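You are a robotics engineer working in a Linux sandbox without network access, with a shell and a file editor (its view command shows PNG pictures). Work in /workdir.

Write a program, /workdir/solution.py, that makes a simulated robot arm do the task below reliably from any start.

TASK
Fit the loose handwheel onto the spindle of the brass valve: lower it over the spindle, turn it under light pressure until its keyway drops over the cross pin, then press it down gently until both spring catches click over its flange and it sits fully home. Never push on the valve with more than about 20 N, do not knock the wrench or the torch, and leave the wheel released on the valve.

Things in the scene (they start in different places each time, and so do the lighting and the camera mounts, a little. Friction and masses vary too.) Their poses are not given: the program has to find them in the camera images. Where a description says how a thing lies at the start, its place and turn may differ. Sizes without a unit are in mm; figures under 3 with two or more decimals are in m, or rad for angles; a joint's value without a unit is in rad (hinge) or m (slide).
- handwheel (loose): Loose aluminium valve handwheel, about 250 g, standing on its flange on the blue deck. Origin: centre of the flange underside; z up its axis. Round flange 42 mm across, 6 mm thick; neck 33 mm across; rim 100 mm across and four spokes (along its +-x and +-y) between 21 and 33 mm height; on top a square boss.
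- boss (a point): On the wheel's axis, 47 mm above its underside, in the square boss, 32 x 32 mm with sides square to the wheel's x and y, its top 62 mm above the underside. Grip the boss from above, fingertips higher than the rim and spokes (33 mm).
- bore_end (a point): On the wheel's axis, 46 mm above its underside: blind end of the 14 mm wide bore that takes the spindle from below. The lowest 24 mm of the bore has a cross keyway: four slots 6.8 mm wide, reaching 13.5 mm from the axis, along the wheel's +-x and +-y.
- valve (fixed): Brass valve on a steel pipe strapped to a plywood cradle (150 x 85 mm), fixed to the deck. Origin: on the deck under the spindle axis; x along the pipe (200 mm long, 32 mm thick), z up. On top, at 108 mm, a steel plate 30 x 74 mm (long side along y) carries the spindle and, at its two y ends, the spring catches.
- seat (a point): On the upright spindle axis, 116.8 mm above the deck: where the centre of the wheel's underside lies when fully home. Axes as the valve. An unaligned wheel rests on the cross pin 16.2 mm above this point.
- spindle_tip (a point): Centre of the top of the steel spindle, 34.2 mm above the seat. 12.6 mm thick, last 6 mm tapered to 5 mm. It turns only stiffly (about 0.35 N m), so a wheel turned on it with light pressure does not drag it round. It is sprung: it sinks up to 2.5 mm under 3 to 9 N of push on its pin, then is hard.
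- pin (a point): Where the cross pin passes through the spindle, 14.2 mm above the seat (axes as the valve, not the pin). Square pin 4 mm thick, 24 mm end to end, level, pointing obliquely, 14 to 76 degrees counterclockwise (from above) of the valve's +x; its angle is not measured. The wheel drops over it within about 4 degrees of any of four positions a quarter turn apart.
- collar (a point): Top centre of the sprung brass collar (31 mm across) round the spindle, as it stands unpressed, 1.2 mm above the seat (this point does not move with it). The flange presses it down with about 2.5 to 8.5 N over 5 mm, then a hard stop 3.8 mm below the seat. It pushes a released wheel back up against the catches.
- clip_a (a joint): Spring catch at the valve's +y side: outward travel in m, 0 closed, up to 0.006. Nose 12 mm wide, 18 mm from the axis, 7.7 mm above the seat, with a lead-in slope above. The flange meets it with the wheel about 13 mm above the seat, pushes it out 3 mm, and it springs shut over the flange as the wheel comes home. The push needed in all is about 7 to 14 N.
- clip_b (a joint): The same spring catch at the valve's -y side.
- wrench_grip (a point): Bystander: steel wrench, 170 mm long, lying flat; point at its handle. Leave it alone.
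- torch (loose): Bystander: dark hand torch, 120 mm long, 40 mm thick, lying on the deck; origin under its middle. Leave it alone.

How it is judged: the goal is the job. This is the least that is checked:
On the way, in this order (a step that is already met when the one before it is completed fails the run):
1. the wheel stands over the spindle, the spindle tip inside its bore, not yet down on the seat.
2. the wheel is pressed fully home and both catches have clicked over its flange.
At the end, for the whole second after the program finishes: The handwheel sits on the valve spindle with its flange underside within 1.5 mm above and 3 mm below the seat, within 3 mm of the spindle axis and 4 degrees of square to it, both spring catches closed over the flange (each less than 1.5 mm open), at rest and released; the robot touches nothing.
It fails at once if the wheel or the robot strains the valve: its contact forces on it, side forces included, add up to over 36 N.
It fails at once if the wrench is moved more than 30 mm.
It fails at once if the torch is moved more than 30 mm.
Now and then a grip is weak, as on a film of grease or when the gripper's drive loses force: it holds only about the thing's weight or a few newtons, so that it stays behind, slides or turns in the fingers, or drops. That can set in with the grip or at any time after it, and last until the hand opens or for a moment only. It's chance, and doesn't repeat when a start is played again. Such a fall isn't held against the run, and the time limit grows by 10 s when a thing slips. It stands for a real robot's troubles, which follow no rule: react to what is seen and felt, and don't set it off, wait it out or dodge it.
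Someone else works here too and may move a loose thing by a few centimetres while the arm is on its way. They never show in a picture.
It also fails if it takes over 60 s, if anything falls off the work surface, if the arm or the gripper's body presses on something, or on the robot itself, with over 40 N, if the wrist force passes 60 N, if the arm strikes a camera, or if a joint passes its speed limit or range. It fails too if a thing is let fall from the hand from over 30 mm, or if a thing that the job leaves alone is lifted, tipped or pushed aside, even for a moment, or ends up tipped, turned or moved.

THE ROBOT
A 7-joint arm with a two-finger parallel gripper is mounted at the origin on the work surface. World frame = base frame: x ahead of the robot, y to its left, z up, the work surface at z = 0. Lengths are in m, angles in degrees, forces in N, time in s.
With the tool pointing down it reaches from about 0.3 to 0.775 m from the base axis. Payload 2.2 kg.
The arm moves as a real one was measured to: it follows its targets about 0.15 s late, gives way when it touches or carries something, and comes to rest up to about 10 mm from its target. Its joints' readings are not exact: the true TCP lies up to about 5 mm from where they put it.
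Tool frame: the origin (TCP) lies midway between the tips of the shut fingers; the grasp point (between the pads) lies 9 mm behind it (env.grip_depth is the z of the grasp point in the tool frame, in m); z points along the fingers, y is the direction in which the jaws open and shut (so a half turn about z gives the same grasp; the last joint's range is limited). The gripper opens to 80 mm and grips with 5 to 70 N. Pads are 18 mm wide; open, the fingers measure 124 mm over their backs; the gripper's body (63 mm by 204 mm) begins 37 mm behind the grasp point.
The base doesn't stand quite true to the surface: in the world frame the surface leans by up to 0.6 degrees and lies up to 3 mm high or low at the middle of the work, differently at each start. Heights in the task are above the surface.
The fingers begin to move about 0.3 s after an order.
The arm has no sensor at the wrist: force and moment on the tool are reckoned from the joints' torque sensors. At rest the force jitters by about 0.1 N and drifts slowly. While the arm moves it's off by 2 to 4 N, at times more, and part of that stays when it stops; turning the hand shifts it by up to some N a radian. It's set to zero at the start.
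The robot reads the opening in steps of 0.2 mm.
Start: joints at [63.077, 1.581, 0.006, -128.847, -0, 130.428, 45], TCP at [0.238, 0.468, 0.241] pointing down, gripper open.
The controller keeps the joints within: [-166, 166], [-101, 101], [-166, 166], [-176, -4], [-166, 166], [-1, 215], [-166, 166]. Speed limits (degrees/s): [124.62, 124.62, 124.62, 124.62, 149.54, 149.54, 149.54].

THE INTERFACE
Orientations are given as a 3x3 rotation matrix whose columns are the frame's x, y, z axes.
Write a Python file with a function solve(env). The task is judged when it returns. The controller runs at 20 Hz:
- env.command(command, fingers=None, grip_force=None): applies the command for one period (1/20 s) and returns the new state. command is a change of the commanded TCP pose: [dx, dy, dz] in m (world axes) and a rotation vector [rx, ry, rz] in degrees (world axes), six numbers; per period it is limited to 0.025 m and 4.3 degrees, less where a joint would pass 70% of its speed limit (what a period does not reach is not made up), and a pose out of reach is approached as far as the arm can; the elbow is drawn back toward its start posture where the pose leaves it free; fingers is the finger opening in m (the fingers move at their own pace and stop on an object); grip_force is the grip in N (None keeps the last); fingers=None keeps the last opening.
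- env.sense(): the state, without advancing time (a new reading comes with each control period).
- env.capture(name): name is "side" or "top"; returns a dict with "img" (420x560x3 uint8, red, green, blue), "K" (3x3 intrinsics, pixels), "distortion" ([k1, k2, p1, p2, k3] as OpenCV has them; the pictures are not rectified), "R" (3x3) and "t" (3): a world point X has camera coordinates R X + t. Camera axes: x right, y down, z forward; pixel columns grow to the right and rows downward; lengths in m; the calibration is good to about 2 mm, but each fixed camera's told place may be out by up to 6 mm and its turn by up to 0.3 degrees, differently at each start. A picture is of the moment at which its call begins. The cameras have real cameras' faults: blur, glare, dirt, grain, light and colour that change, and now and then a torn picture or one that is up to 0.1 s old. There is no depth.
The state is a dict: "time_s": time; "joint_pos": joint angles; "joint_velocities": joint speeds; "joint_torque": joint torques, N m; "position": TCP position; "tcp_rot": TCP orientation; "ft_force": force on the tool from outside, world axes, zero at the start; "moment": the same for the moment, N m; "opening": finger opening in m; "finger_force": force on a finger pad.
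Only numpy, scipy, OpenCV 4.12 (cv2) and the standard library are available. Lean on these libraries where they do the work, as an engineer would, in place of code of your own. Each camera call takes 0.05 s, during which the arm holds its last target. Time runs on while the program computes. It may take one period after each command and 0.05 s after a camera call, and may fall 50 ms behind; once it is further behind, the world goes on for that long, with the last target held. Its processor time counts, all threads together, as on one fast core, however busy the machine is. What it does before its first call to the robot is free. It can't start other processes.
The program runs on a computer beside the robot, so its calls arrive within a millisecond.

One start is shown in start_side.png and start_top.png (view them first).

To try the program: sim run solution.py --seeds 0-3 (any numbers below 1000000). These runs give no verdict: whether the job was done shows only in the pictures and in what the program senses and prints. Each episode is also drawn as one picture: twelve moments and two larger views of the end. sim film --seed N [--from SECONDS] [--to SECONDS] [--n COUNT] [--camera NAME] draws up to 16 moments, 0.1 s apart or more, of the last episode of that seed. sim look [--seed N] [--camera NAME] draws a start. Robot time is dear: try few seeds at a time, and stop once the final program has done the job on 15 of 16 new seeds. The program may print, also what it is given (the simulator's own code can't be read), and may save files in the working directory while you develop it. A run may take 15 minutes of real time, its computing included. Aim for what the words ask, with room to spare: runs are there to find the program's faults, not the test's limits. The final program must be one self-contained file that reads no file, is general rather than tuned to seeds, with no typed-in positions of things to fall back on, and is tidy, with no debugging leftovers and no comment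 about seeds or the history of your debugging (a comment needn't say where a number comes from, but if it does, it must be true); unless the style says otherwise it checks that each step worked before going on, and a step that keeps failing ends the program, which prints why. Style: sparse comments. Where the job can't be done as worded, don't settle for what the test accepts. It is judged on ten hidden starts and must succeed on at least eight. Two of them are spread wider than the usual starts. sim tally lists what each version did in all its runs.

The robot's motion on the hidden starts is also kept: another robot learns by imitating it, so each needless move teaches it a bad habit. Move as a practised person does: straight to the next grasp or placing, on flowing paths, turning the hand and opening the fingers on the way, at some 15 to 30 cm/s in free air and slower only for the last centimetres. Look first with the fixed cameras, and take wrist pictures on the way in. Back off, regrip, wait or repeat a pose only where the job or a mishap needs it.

View /workdir/start_side.png

View /workdir/start_top.png

```bash
cd /workdir; ls -la; sim --help; sim run --help; nproc; python3 -c "import cv2,scipy,numpy;print(cv2.__version__,scipy.__version__,numpy.__version__)"; python3 -c "import matplotlib"
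```

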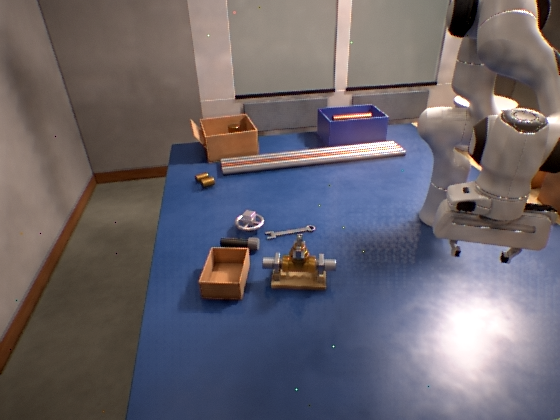

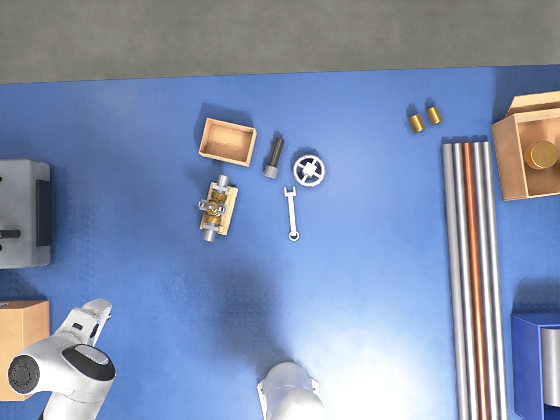

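```text
total 608
drwxr-xr-x  3 agent agent   4096 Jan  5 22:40 .
drwxr-xr-x 23 root  root    4096 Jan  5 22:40 ..
drwxr-xr-x  2 agent agent   4096 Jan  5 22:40 pics
-rw-r--r--  1 agent agent 309756 Jan  1  1970 start_side.png
-rw-r--r--  1 agent agent 297101 Jan  1  1970 start_top.png
usage: sim [-h] {run,look,film,tally} ...

positional arguments:
  {run,look,film,tally}

options:
  -h, --help            show this help message and exit
usage: sim run [-h] [--seeds SEEDS] [--film] program

positional arguments:
  program

options:
  -h, --help     show this help message and exit
  --seeds SEEDS
  --film
4
4.12.0 1.16.1 2.3.5
Traceback (most recent call last):
  File "<string>", line 1, in <module>
    import matplotlib
ModuleNotFoundError: No module named 'matplotlib'
```

```bash
cd /workdir; ls pics; sim look --help; sim film --help; mkdir -p data; cat > grab.py <<'E'
import numpy as np, pickle, time, os
def solve(env):
    s=env.sense(); d={'s':s}
    for n in ('top','side'):
        d[n]=[env.capture(n) for i in range(4)]
    print(s, env.grip_depth, [a for a in dir(env) if a[0]!='_'])
    for n in ('top','side'):
        c=d[n][0]; print(n,c['K'],c['distortion'],c['R'],-np.array(c['R']).T@np.array(c['t']))
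    f='data/g_%d.pkl'%time.time_ns(); print(f, os.getcwd())
    pickle.dump(d,open(f,'wb'))
E
time sim run grab.py --seeds 0-1; ls data pics
```

```text
usage: sim look [-h] [--seed SEED] [--camera CAMERA]

options:
  -h, --help       show this help message and exit
  --seed SEED
  --camera CAMERA
usage: sim film [-h] [--seed SEED] [--from START] [--to STOP] [--n N]
                [--camera CAMERA]

options:
  -h, --help       show this help message and exit
  --seed SEED
  --from START
  --to STOP
  --n N
  --camera CAMERA
seed 0: ran (1.7 s)
  peaks (forces smoothed over 0.04 s; joint_speed as a share of its limit): {'wrist_N': 0.03, 'joint_speed': 0.0}
  printed:
    {'time_s': 0.0, 'joint_pos': array([ 6.30768064e+01,  1.58994738e+00,  5.98149081e-03, -1.28904234e+02,
           -5.31244850e-06,  1.30407778e+02,  4.50003478e+01]), 'joint_velocities': array([-0.15913189, -0.03932684, -0.14165926, -0.02861557,  0.06688207,
            0.22623432,  0.02412548]), 'joint_torque': array([ -0.08462518, -29.415474  ,  -0.04714919,  21.13666645,
             0.47545301,   2.36940498,   0.04982663]), 'position': array([0.23744216, 0.46767634, 0.24063735]), 'tcp_rot': array([[ 4.52708500e-01,  8.91658312e-01, -6.85209384e-04],
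           [ 8.91657300e-01, -4.52709018e-01, -1.34337381e-03],
           [-1.50803089e-03, -2.81520838e-06, -9.99998863e-01]]), 'ft_force': array([0., 0., 0.]), 'moment': array([-0.00250746, -0.00162192, -0.00377161]), 'finger_force': 0.0, 'opening': 0.080598} -0.0088 ['IKError', 'capture', 'command', 'grip_depth', 'sense']
    top [[403.4275       0.         281.775     ]
     [  0.         403.29916667 209.22583333]
     [  0.           0.           1.        ]] [ 7.630e-03 -4.988e-02 -9.000e-05 -4.700e-04  3.309e-02] [[-0.00735655 -0.99996726 -0.00337195]
     [-0.99811806  0.00754815 -0.06085528]
     [ 0.06087874  0.00291792 -0.9981409 ]] [ 0.48756013 -0.01602482  1.25216912]
    side [[378.09916667   0.         283.57166667]
     [  0.         377.62083333 209.75083333]
     [  0.           0.           1.        ]] [-0.0562   0.06441  0.0006   0.00081 -0.02084] [[-0.98687689  0.16032347  0.01924536]
     [ 0.06613581  0.51004831 -0.85759943]
     [-0.14730938 -0.84507225 -0.51395801]] [0.72742614 0.95520566 0.69985038]
    data/g_1799215065347380375.pkl /workdir
seed 1: ran (1.7 s)
  peaks (forces smoothed over 0.04 s; joint_speed as a share of its limit): {'wrist_N': 0.03, 'joint_speed': 0.0}
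  printed:
    {'time_s': 0.0, 'joint_pos': array([ 6.30769463e+01,  1.59033018e+00,  5.76565347e-03, -1.28904112e+02,
            4.03630927e-05,  1.30408111e+02,  4.50000550e+01]), 'joint_velocities': array([-0.13677536, -0.01056575,  0.17794316,  0.14044833,  0.10441915,
            0.14149925,  0.07467655]), 'joint_torque': array([ -0.22456468, -29.20613363,  -0.18018326,  21.23867799,
             0.48640227,   2.38791417,   0.04949417]), 'position': array([0.2374434 , 0.46767742, 0.24063528]), 'tcp_rot': array([[ 4.52705586e-01,  8.91659791e-01, -6.85089404e-04],
           [ 8.91658781e-01, -4.52706104e-01, -1.34202161e-03],
           [-1.50677086e-03, -3.32530491e-06, -9.99998865e-01]]), 'ft_force': array([0., 0., 0.]), 'moment': array([ 0.00372186, -0.00851545,  0.00251938]), 'finger_force': 0.0, 'opening': 0.080598} -0.0088 ['IKError', 'capture', 'command', 'grip_depth', 'sense']
    top [[403.4275       0.         281.775     ]
     [  0.         403.29916667 209.22583333]
     [  0.           0.           1.        ]] [ 7.630e-03 -4.988e-02 -9.000e-05 -4.700e-04  3.309e-02] [[-2.04971156e-02 -9.99789881e-01 -2.48315636e-04]
     [-9.97878490e-01  2.04732787e-02 -6.18010032e-02]
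     [ 6.17931015e-02 -1.01895347e-03 -9.98088460e-01]] [0.47948187 0.00189592 1.27175221]
    side [[378.09916667   0.         283.57166667]
     [  0.         377.62083333 209.75083333]
     [  0.           0.           1.        ]] [-0.0562   0.06441  0.0006   0.00081 -0.02084] [[-0.98249661  0.18593293 -0.01137374]
     [ 0.10523288  0.5036117  -0.85749711]
     [-0.153709   -0.84368489 -0.51436305]] [0.73236453 0.97414147 0.70520965]
    data/g_1799215065187246914.pkl /workdir
2 run
data:
g_1799215065187246914.pkl
g_1799215065347380375.pkl

pics:

real	0m4.713s
user	0m0.032s
sys	0m0.000s
```

```bash
cd /workdir; rm data/*; cat > grab.py <<'E'
import pickle
def solve(env):
    d={'s':env.sense()}
    for n in ('top','side'):
        d[n]=[env.capture(n) for i in range(3)]
    pickle.dump(d,open('data/last.pkl','wb'))
E
for i in $(seq 0 19); do sim run grab.py --seeds $i >/dev/null; mv data/last.pkl data/s$i.pkl; done; ls . pics data
cat > mont.py <<'E'
import pickle,cv2,numpy as np
for n,box in (('top',(90,300,140,420)),('side',(160,370,150,430))):
    T=[]
    for i in range(20):
        d=pickle.load(open(f'data/s{i}.pkl','rb')); im=d[n][0]['img'][box[0]:box[1],box[2]:box[3],::-1]
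        im=cv2.resize(im,None,fx=1.4,fy=1.4,interpolation=cv2.INTER_CUBIC); cv2.putText(im,str(i),(5,20),0,.7,(0,255,255),2); T.append(im)
    cv2.imwrite(f'pics/m_{n}.png',np.vstack([np.hstack(T[i:i+5]) for i in range(0,20,5)]))
E
python3 mont.py
```

View /workdir/pics/m_top.png

View /workdir/pics/m_side.png

```text
.:
data
grab.py
pics
start_side.png
start_top.png

data:
s0.pkl
s1.pkl
s10.pkl
s11.pkl
s12.pkl
s13.pkl
s14.pkl
s15.pkl
s16.pkl
s17.pkl
s18.pkl
s19.pkl
s2.pkl
s3.pkl
s4.pkl
s5.pkl
s6.pkl
s7.pkl
s8.pkl
s9.pkl

pics:
```

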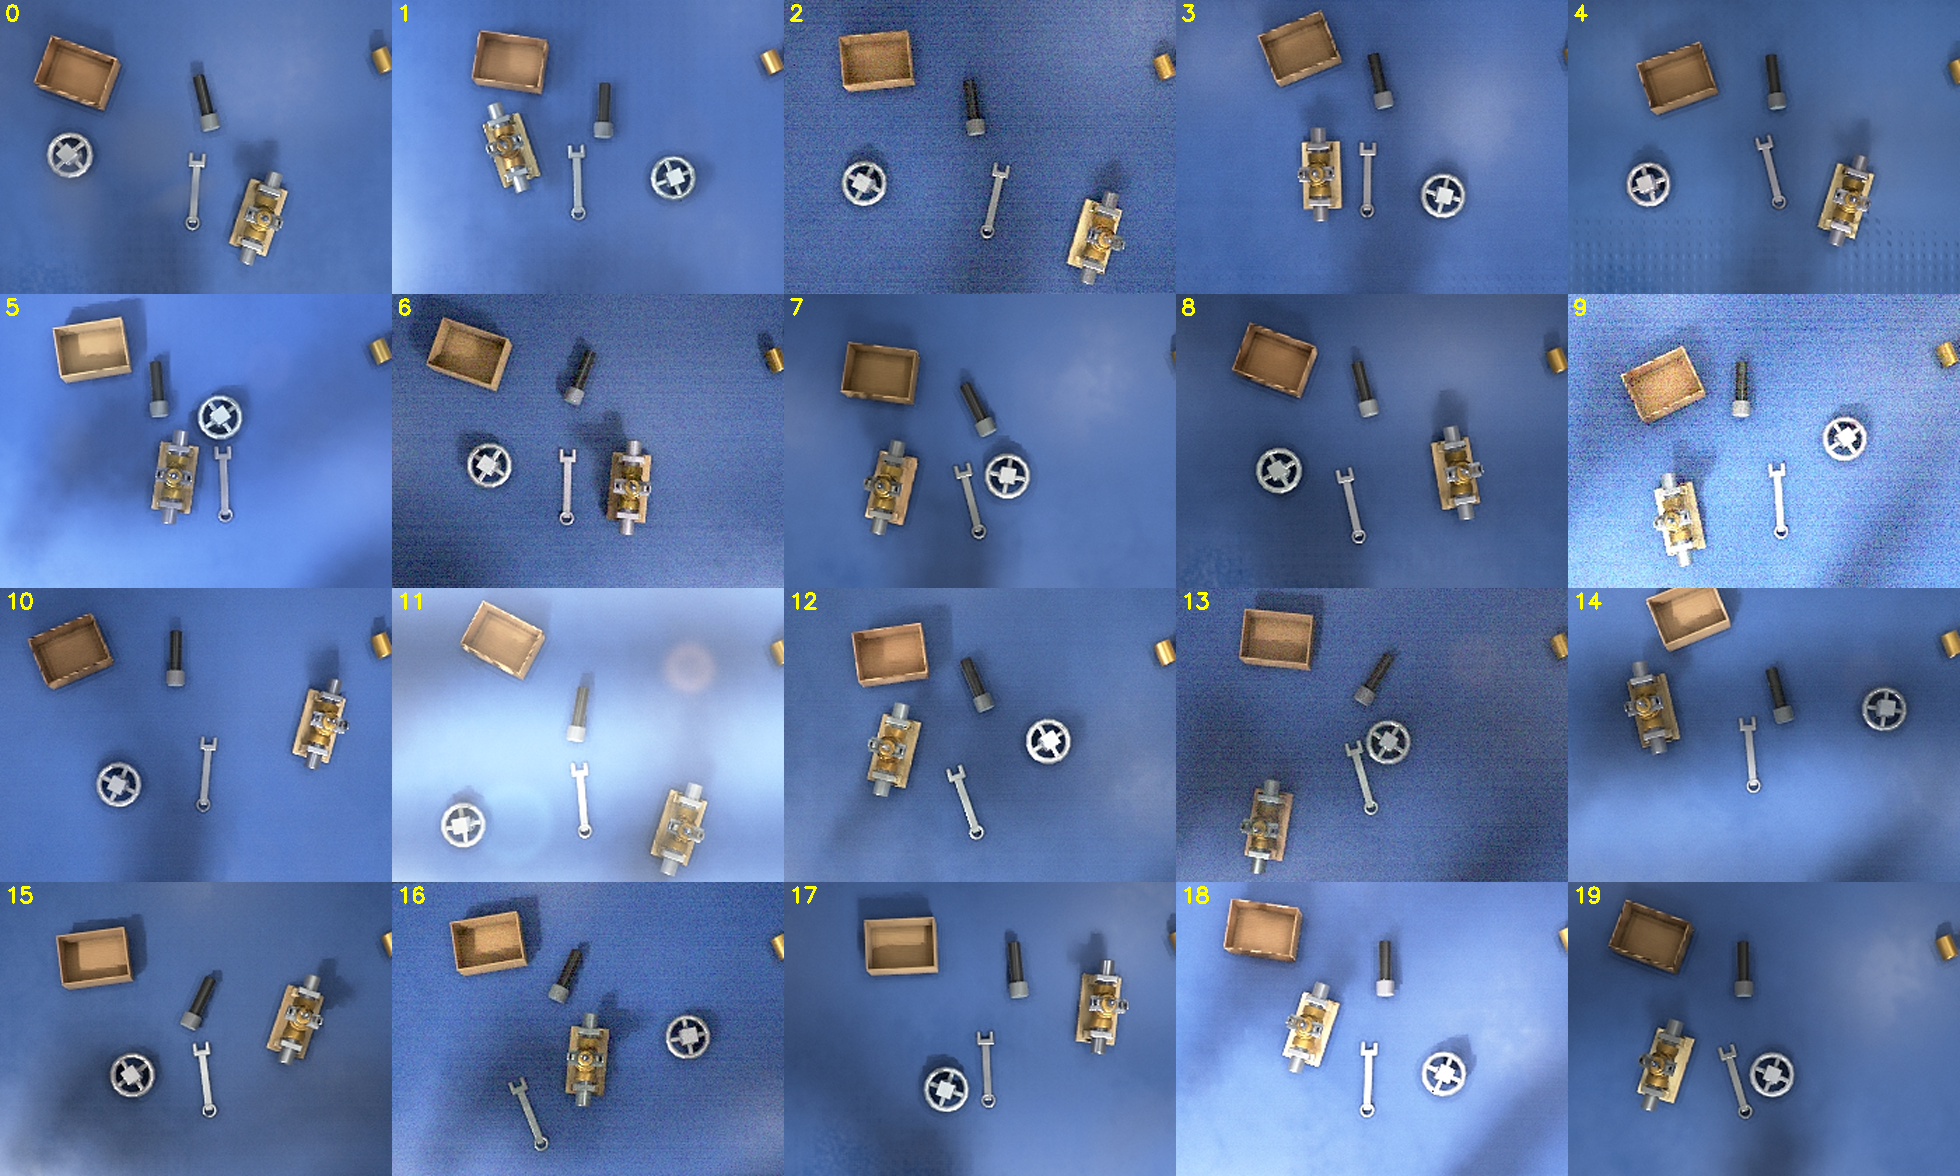

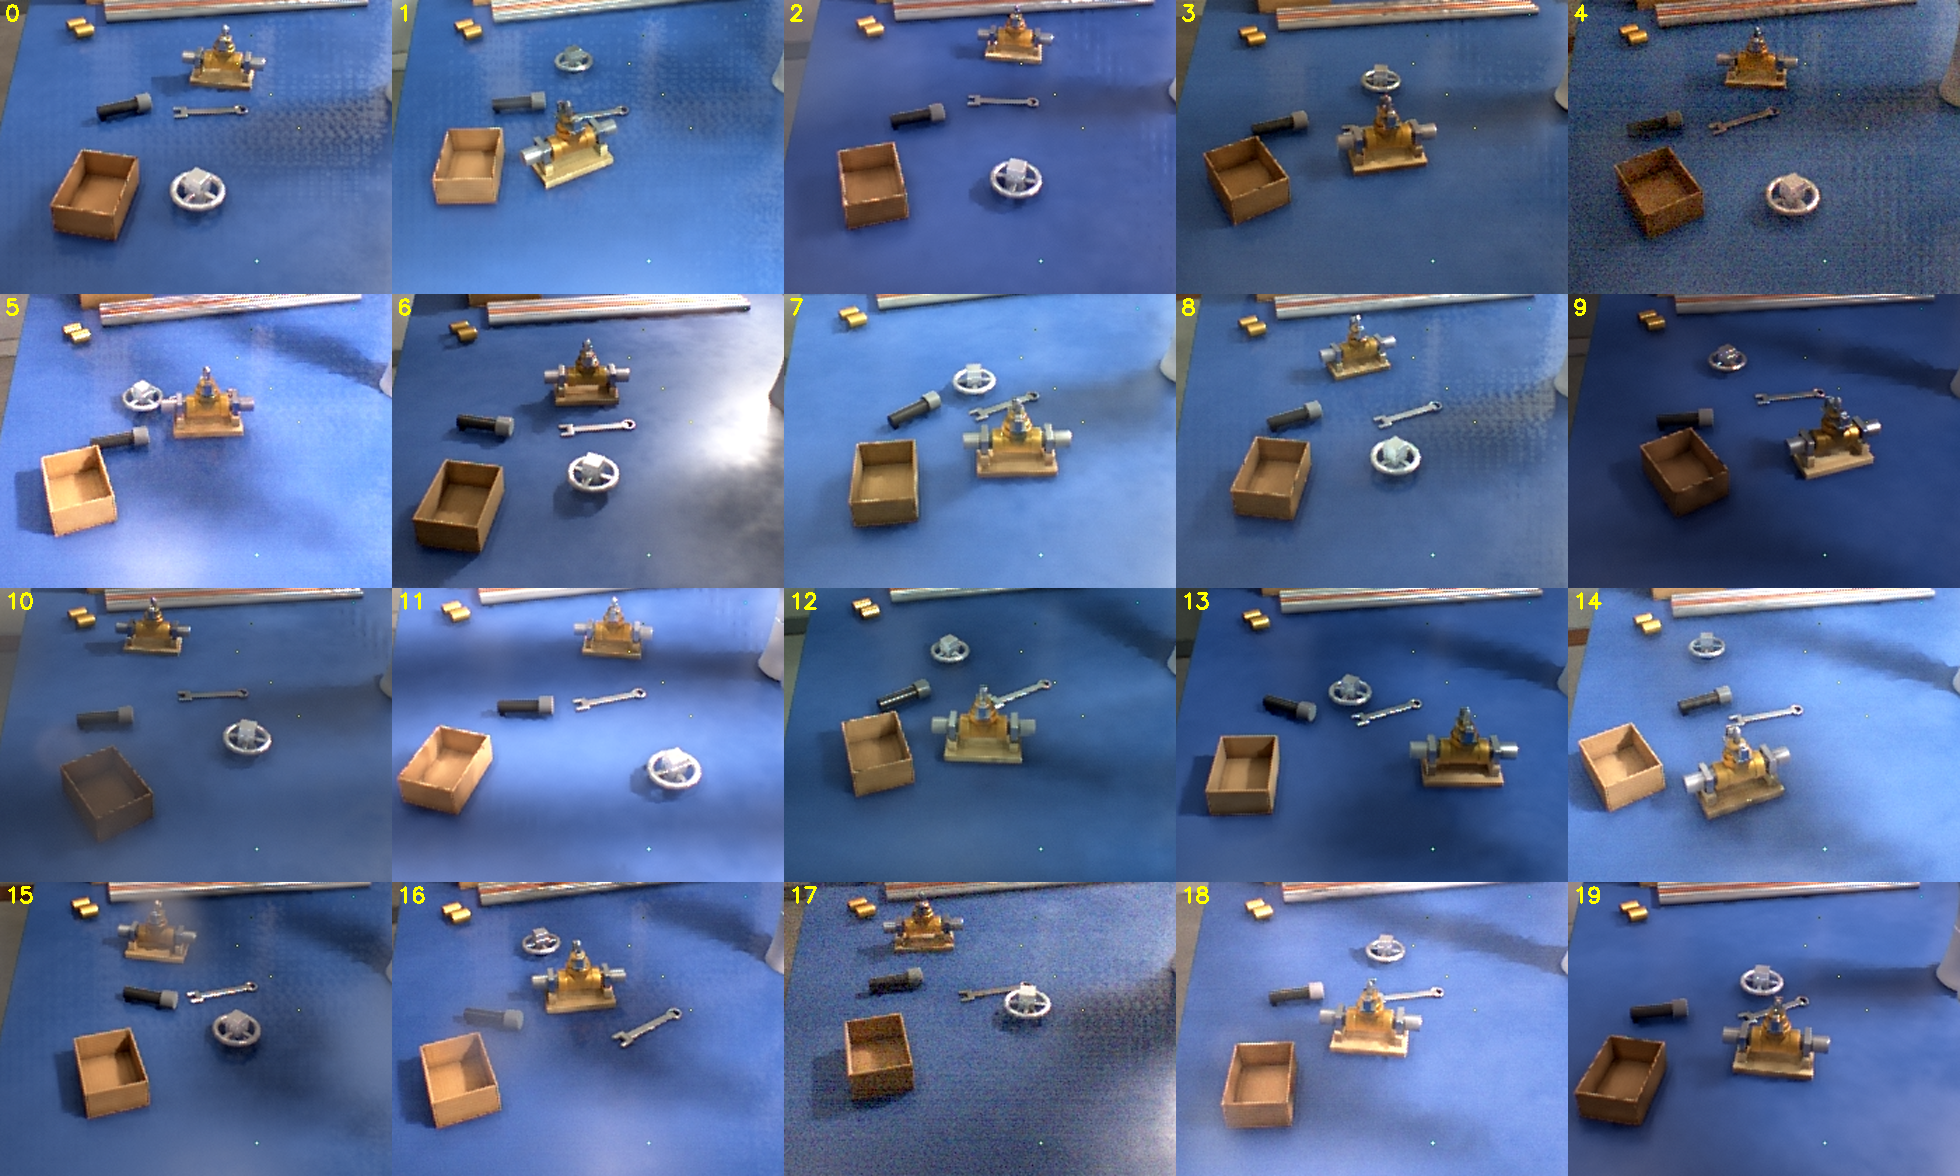

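```bash
cd /workdir; cat > z.py <<'E'
import pickle,cv2,numpy as np
P={'top':{0:(260,215),1:(510-392,148),3:(1320-1176,175),7:(890-784,487-294),8:(1460-1176,470-294),12:(893-784,750-588),17:(1103-784,1007-882),19:(1665-1568,1065-882)},
'side':{0:(224,60),1:(570-392,145),3:(1387-1176,135),7:(1017-784,440-294),12:(983-784,725-588),14:(1735-1568,770-588),19:(1777-1568,1040-882),8:(1395-1176,455-294)}}
for n,o in (('top',(140,90)),('side',(150,160))):
    T=[]
    for i,(u,v) in P[n].items():
        d=pickle.load(open(f'data/s{i}.pkl','rb')); im=np.mean([c['img'] for c in d[n]],0).astype(np.uint8)[...,::-1]
        u=int(u/1.4+o[0]);v=int(v/1.4+o[1])
        T.append(cv2.resize(im[v-44:v+44,u-44:u+44],None,fx=5.5,fy=5.5,interpolation=cv2.INTER_CUBIC))
    cv2.imwrite(f'pics/z_{n}.png',np.vstack([np.hstack(T[i:i+4]) for i in range(0,8,4)]))
E
python3 z.py; sim look --seed 7; sim look --seed 7 --camera foo; sim film --seed 7 --n 1; ls -R pics /tmp | head -30
```

View /workdir/pics/z_top.png

View /workdir/pics/z_side.png

```text
picture: /workdir/pics/look_1.png
picture: /workdir/pics/part_0_7.png
/tmp:
bash_jobs.1000
bash_tool_c2a4e6d5-133f-4a7a-99ff-0ef45027eeb2
line_io_timeout_responses
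rq

/tmp/bash_jobs.1000:
8a6723347f26

/tmp/bash_jobs.1000/8a6723347f26:
pid
stderr
stdout
waiter

/tmp/line_io_timeout_responses:
own

pics:
look_1.png
m_side.png
m_top.png
part_0_7.png
z_side.png
z_top.png
refused: cameras: side, top
ls: cannot open directory '/tmp/bash_tool_c2a4e6d5-133f-4a7a-99ff-0ef45027eeb2': Permission denied
ls: cannot open directory '/tmp/line_io_timeout_responses/own': Permission denied
ls: cannot open directory '/tmp/rq': Permission denied
```

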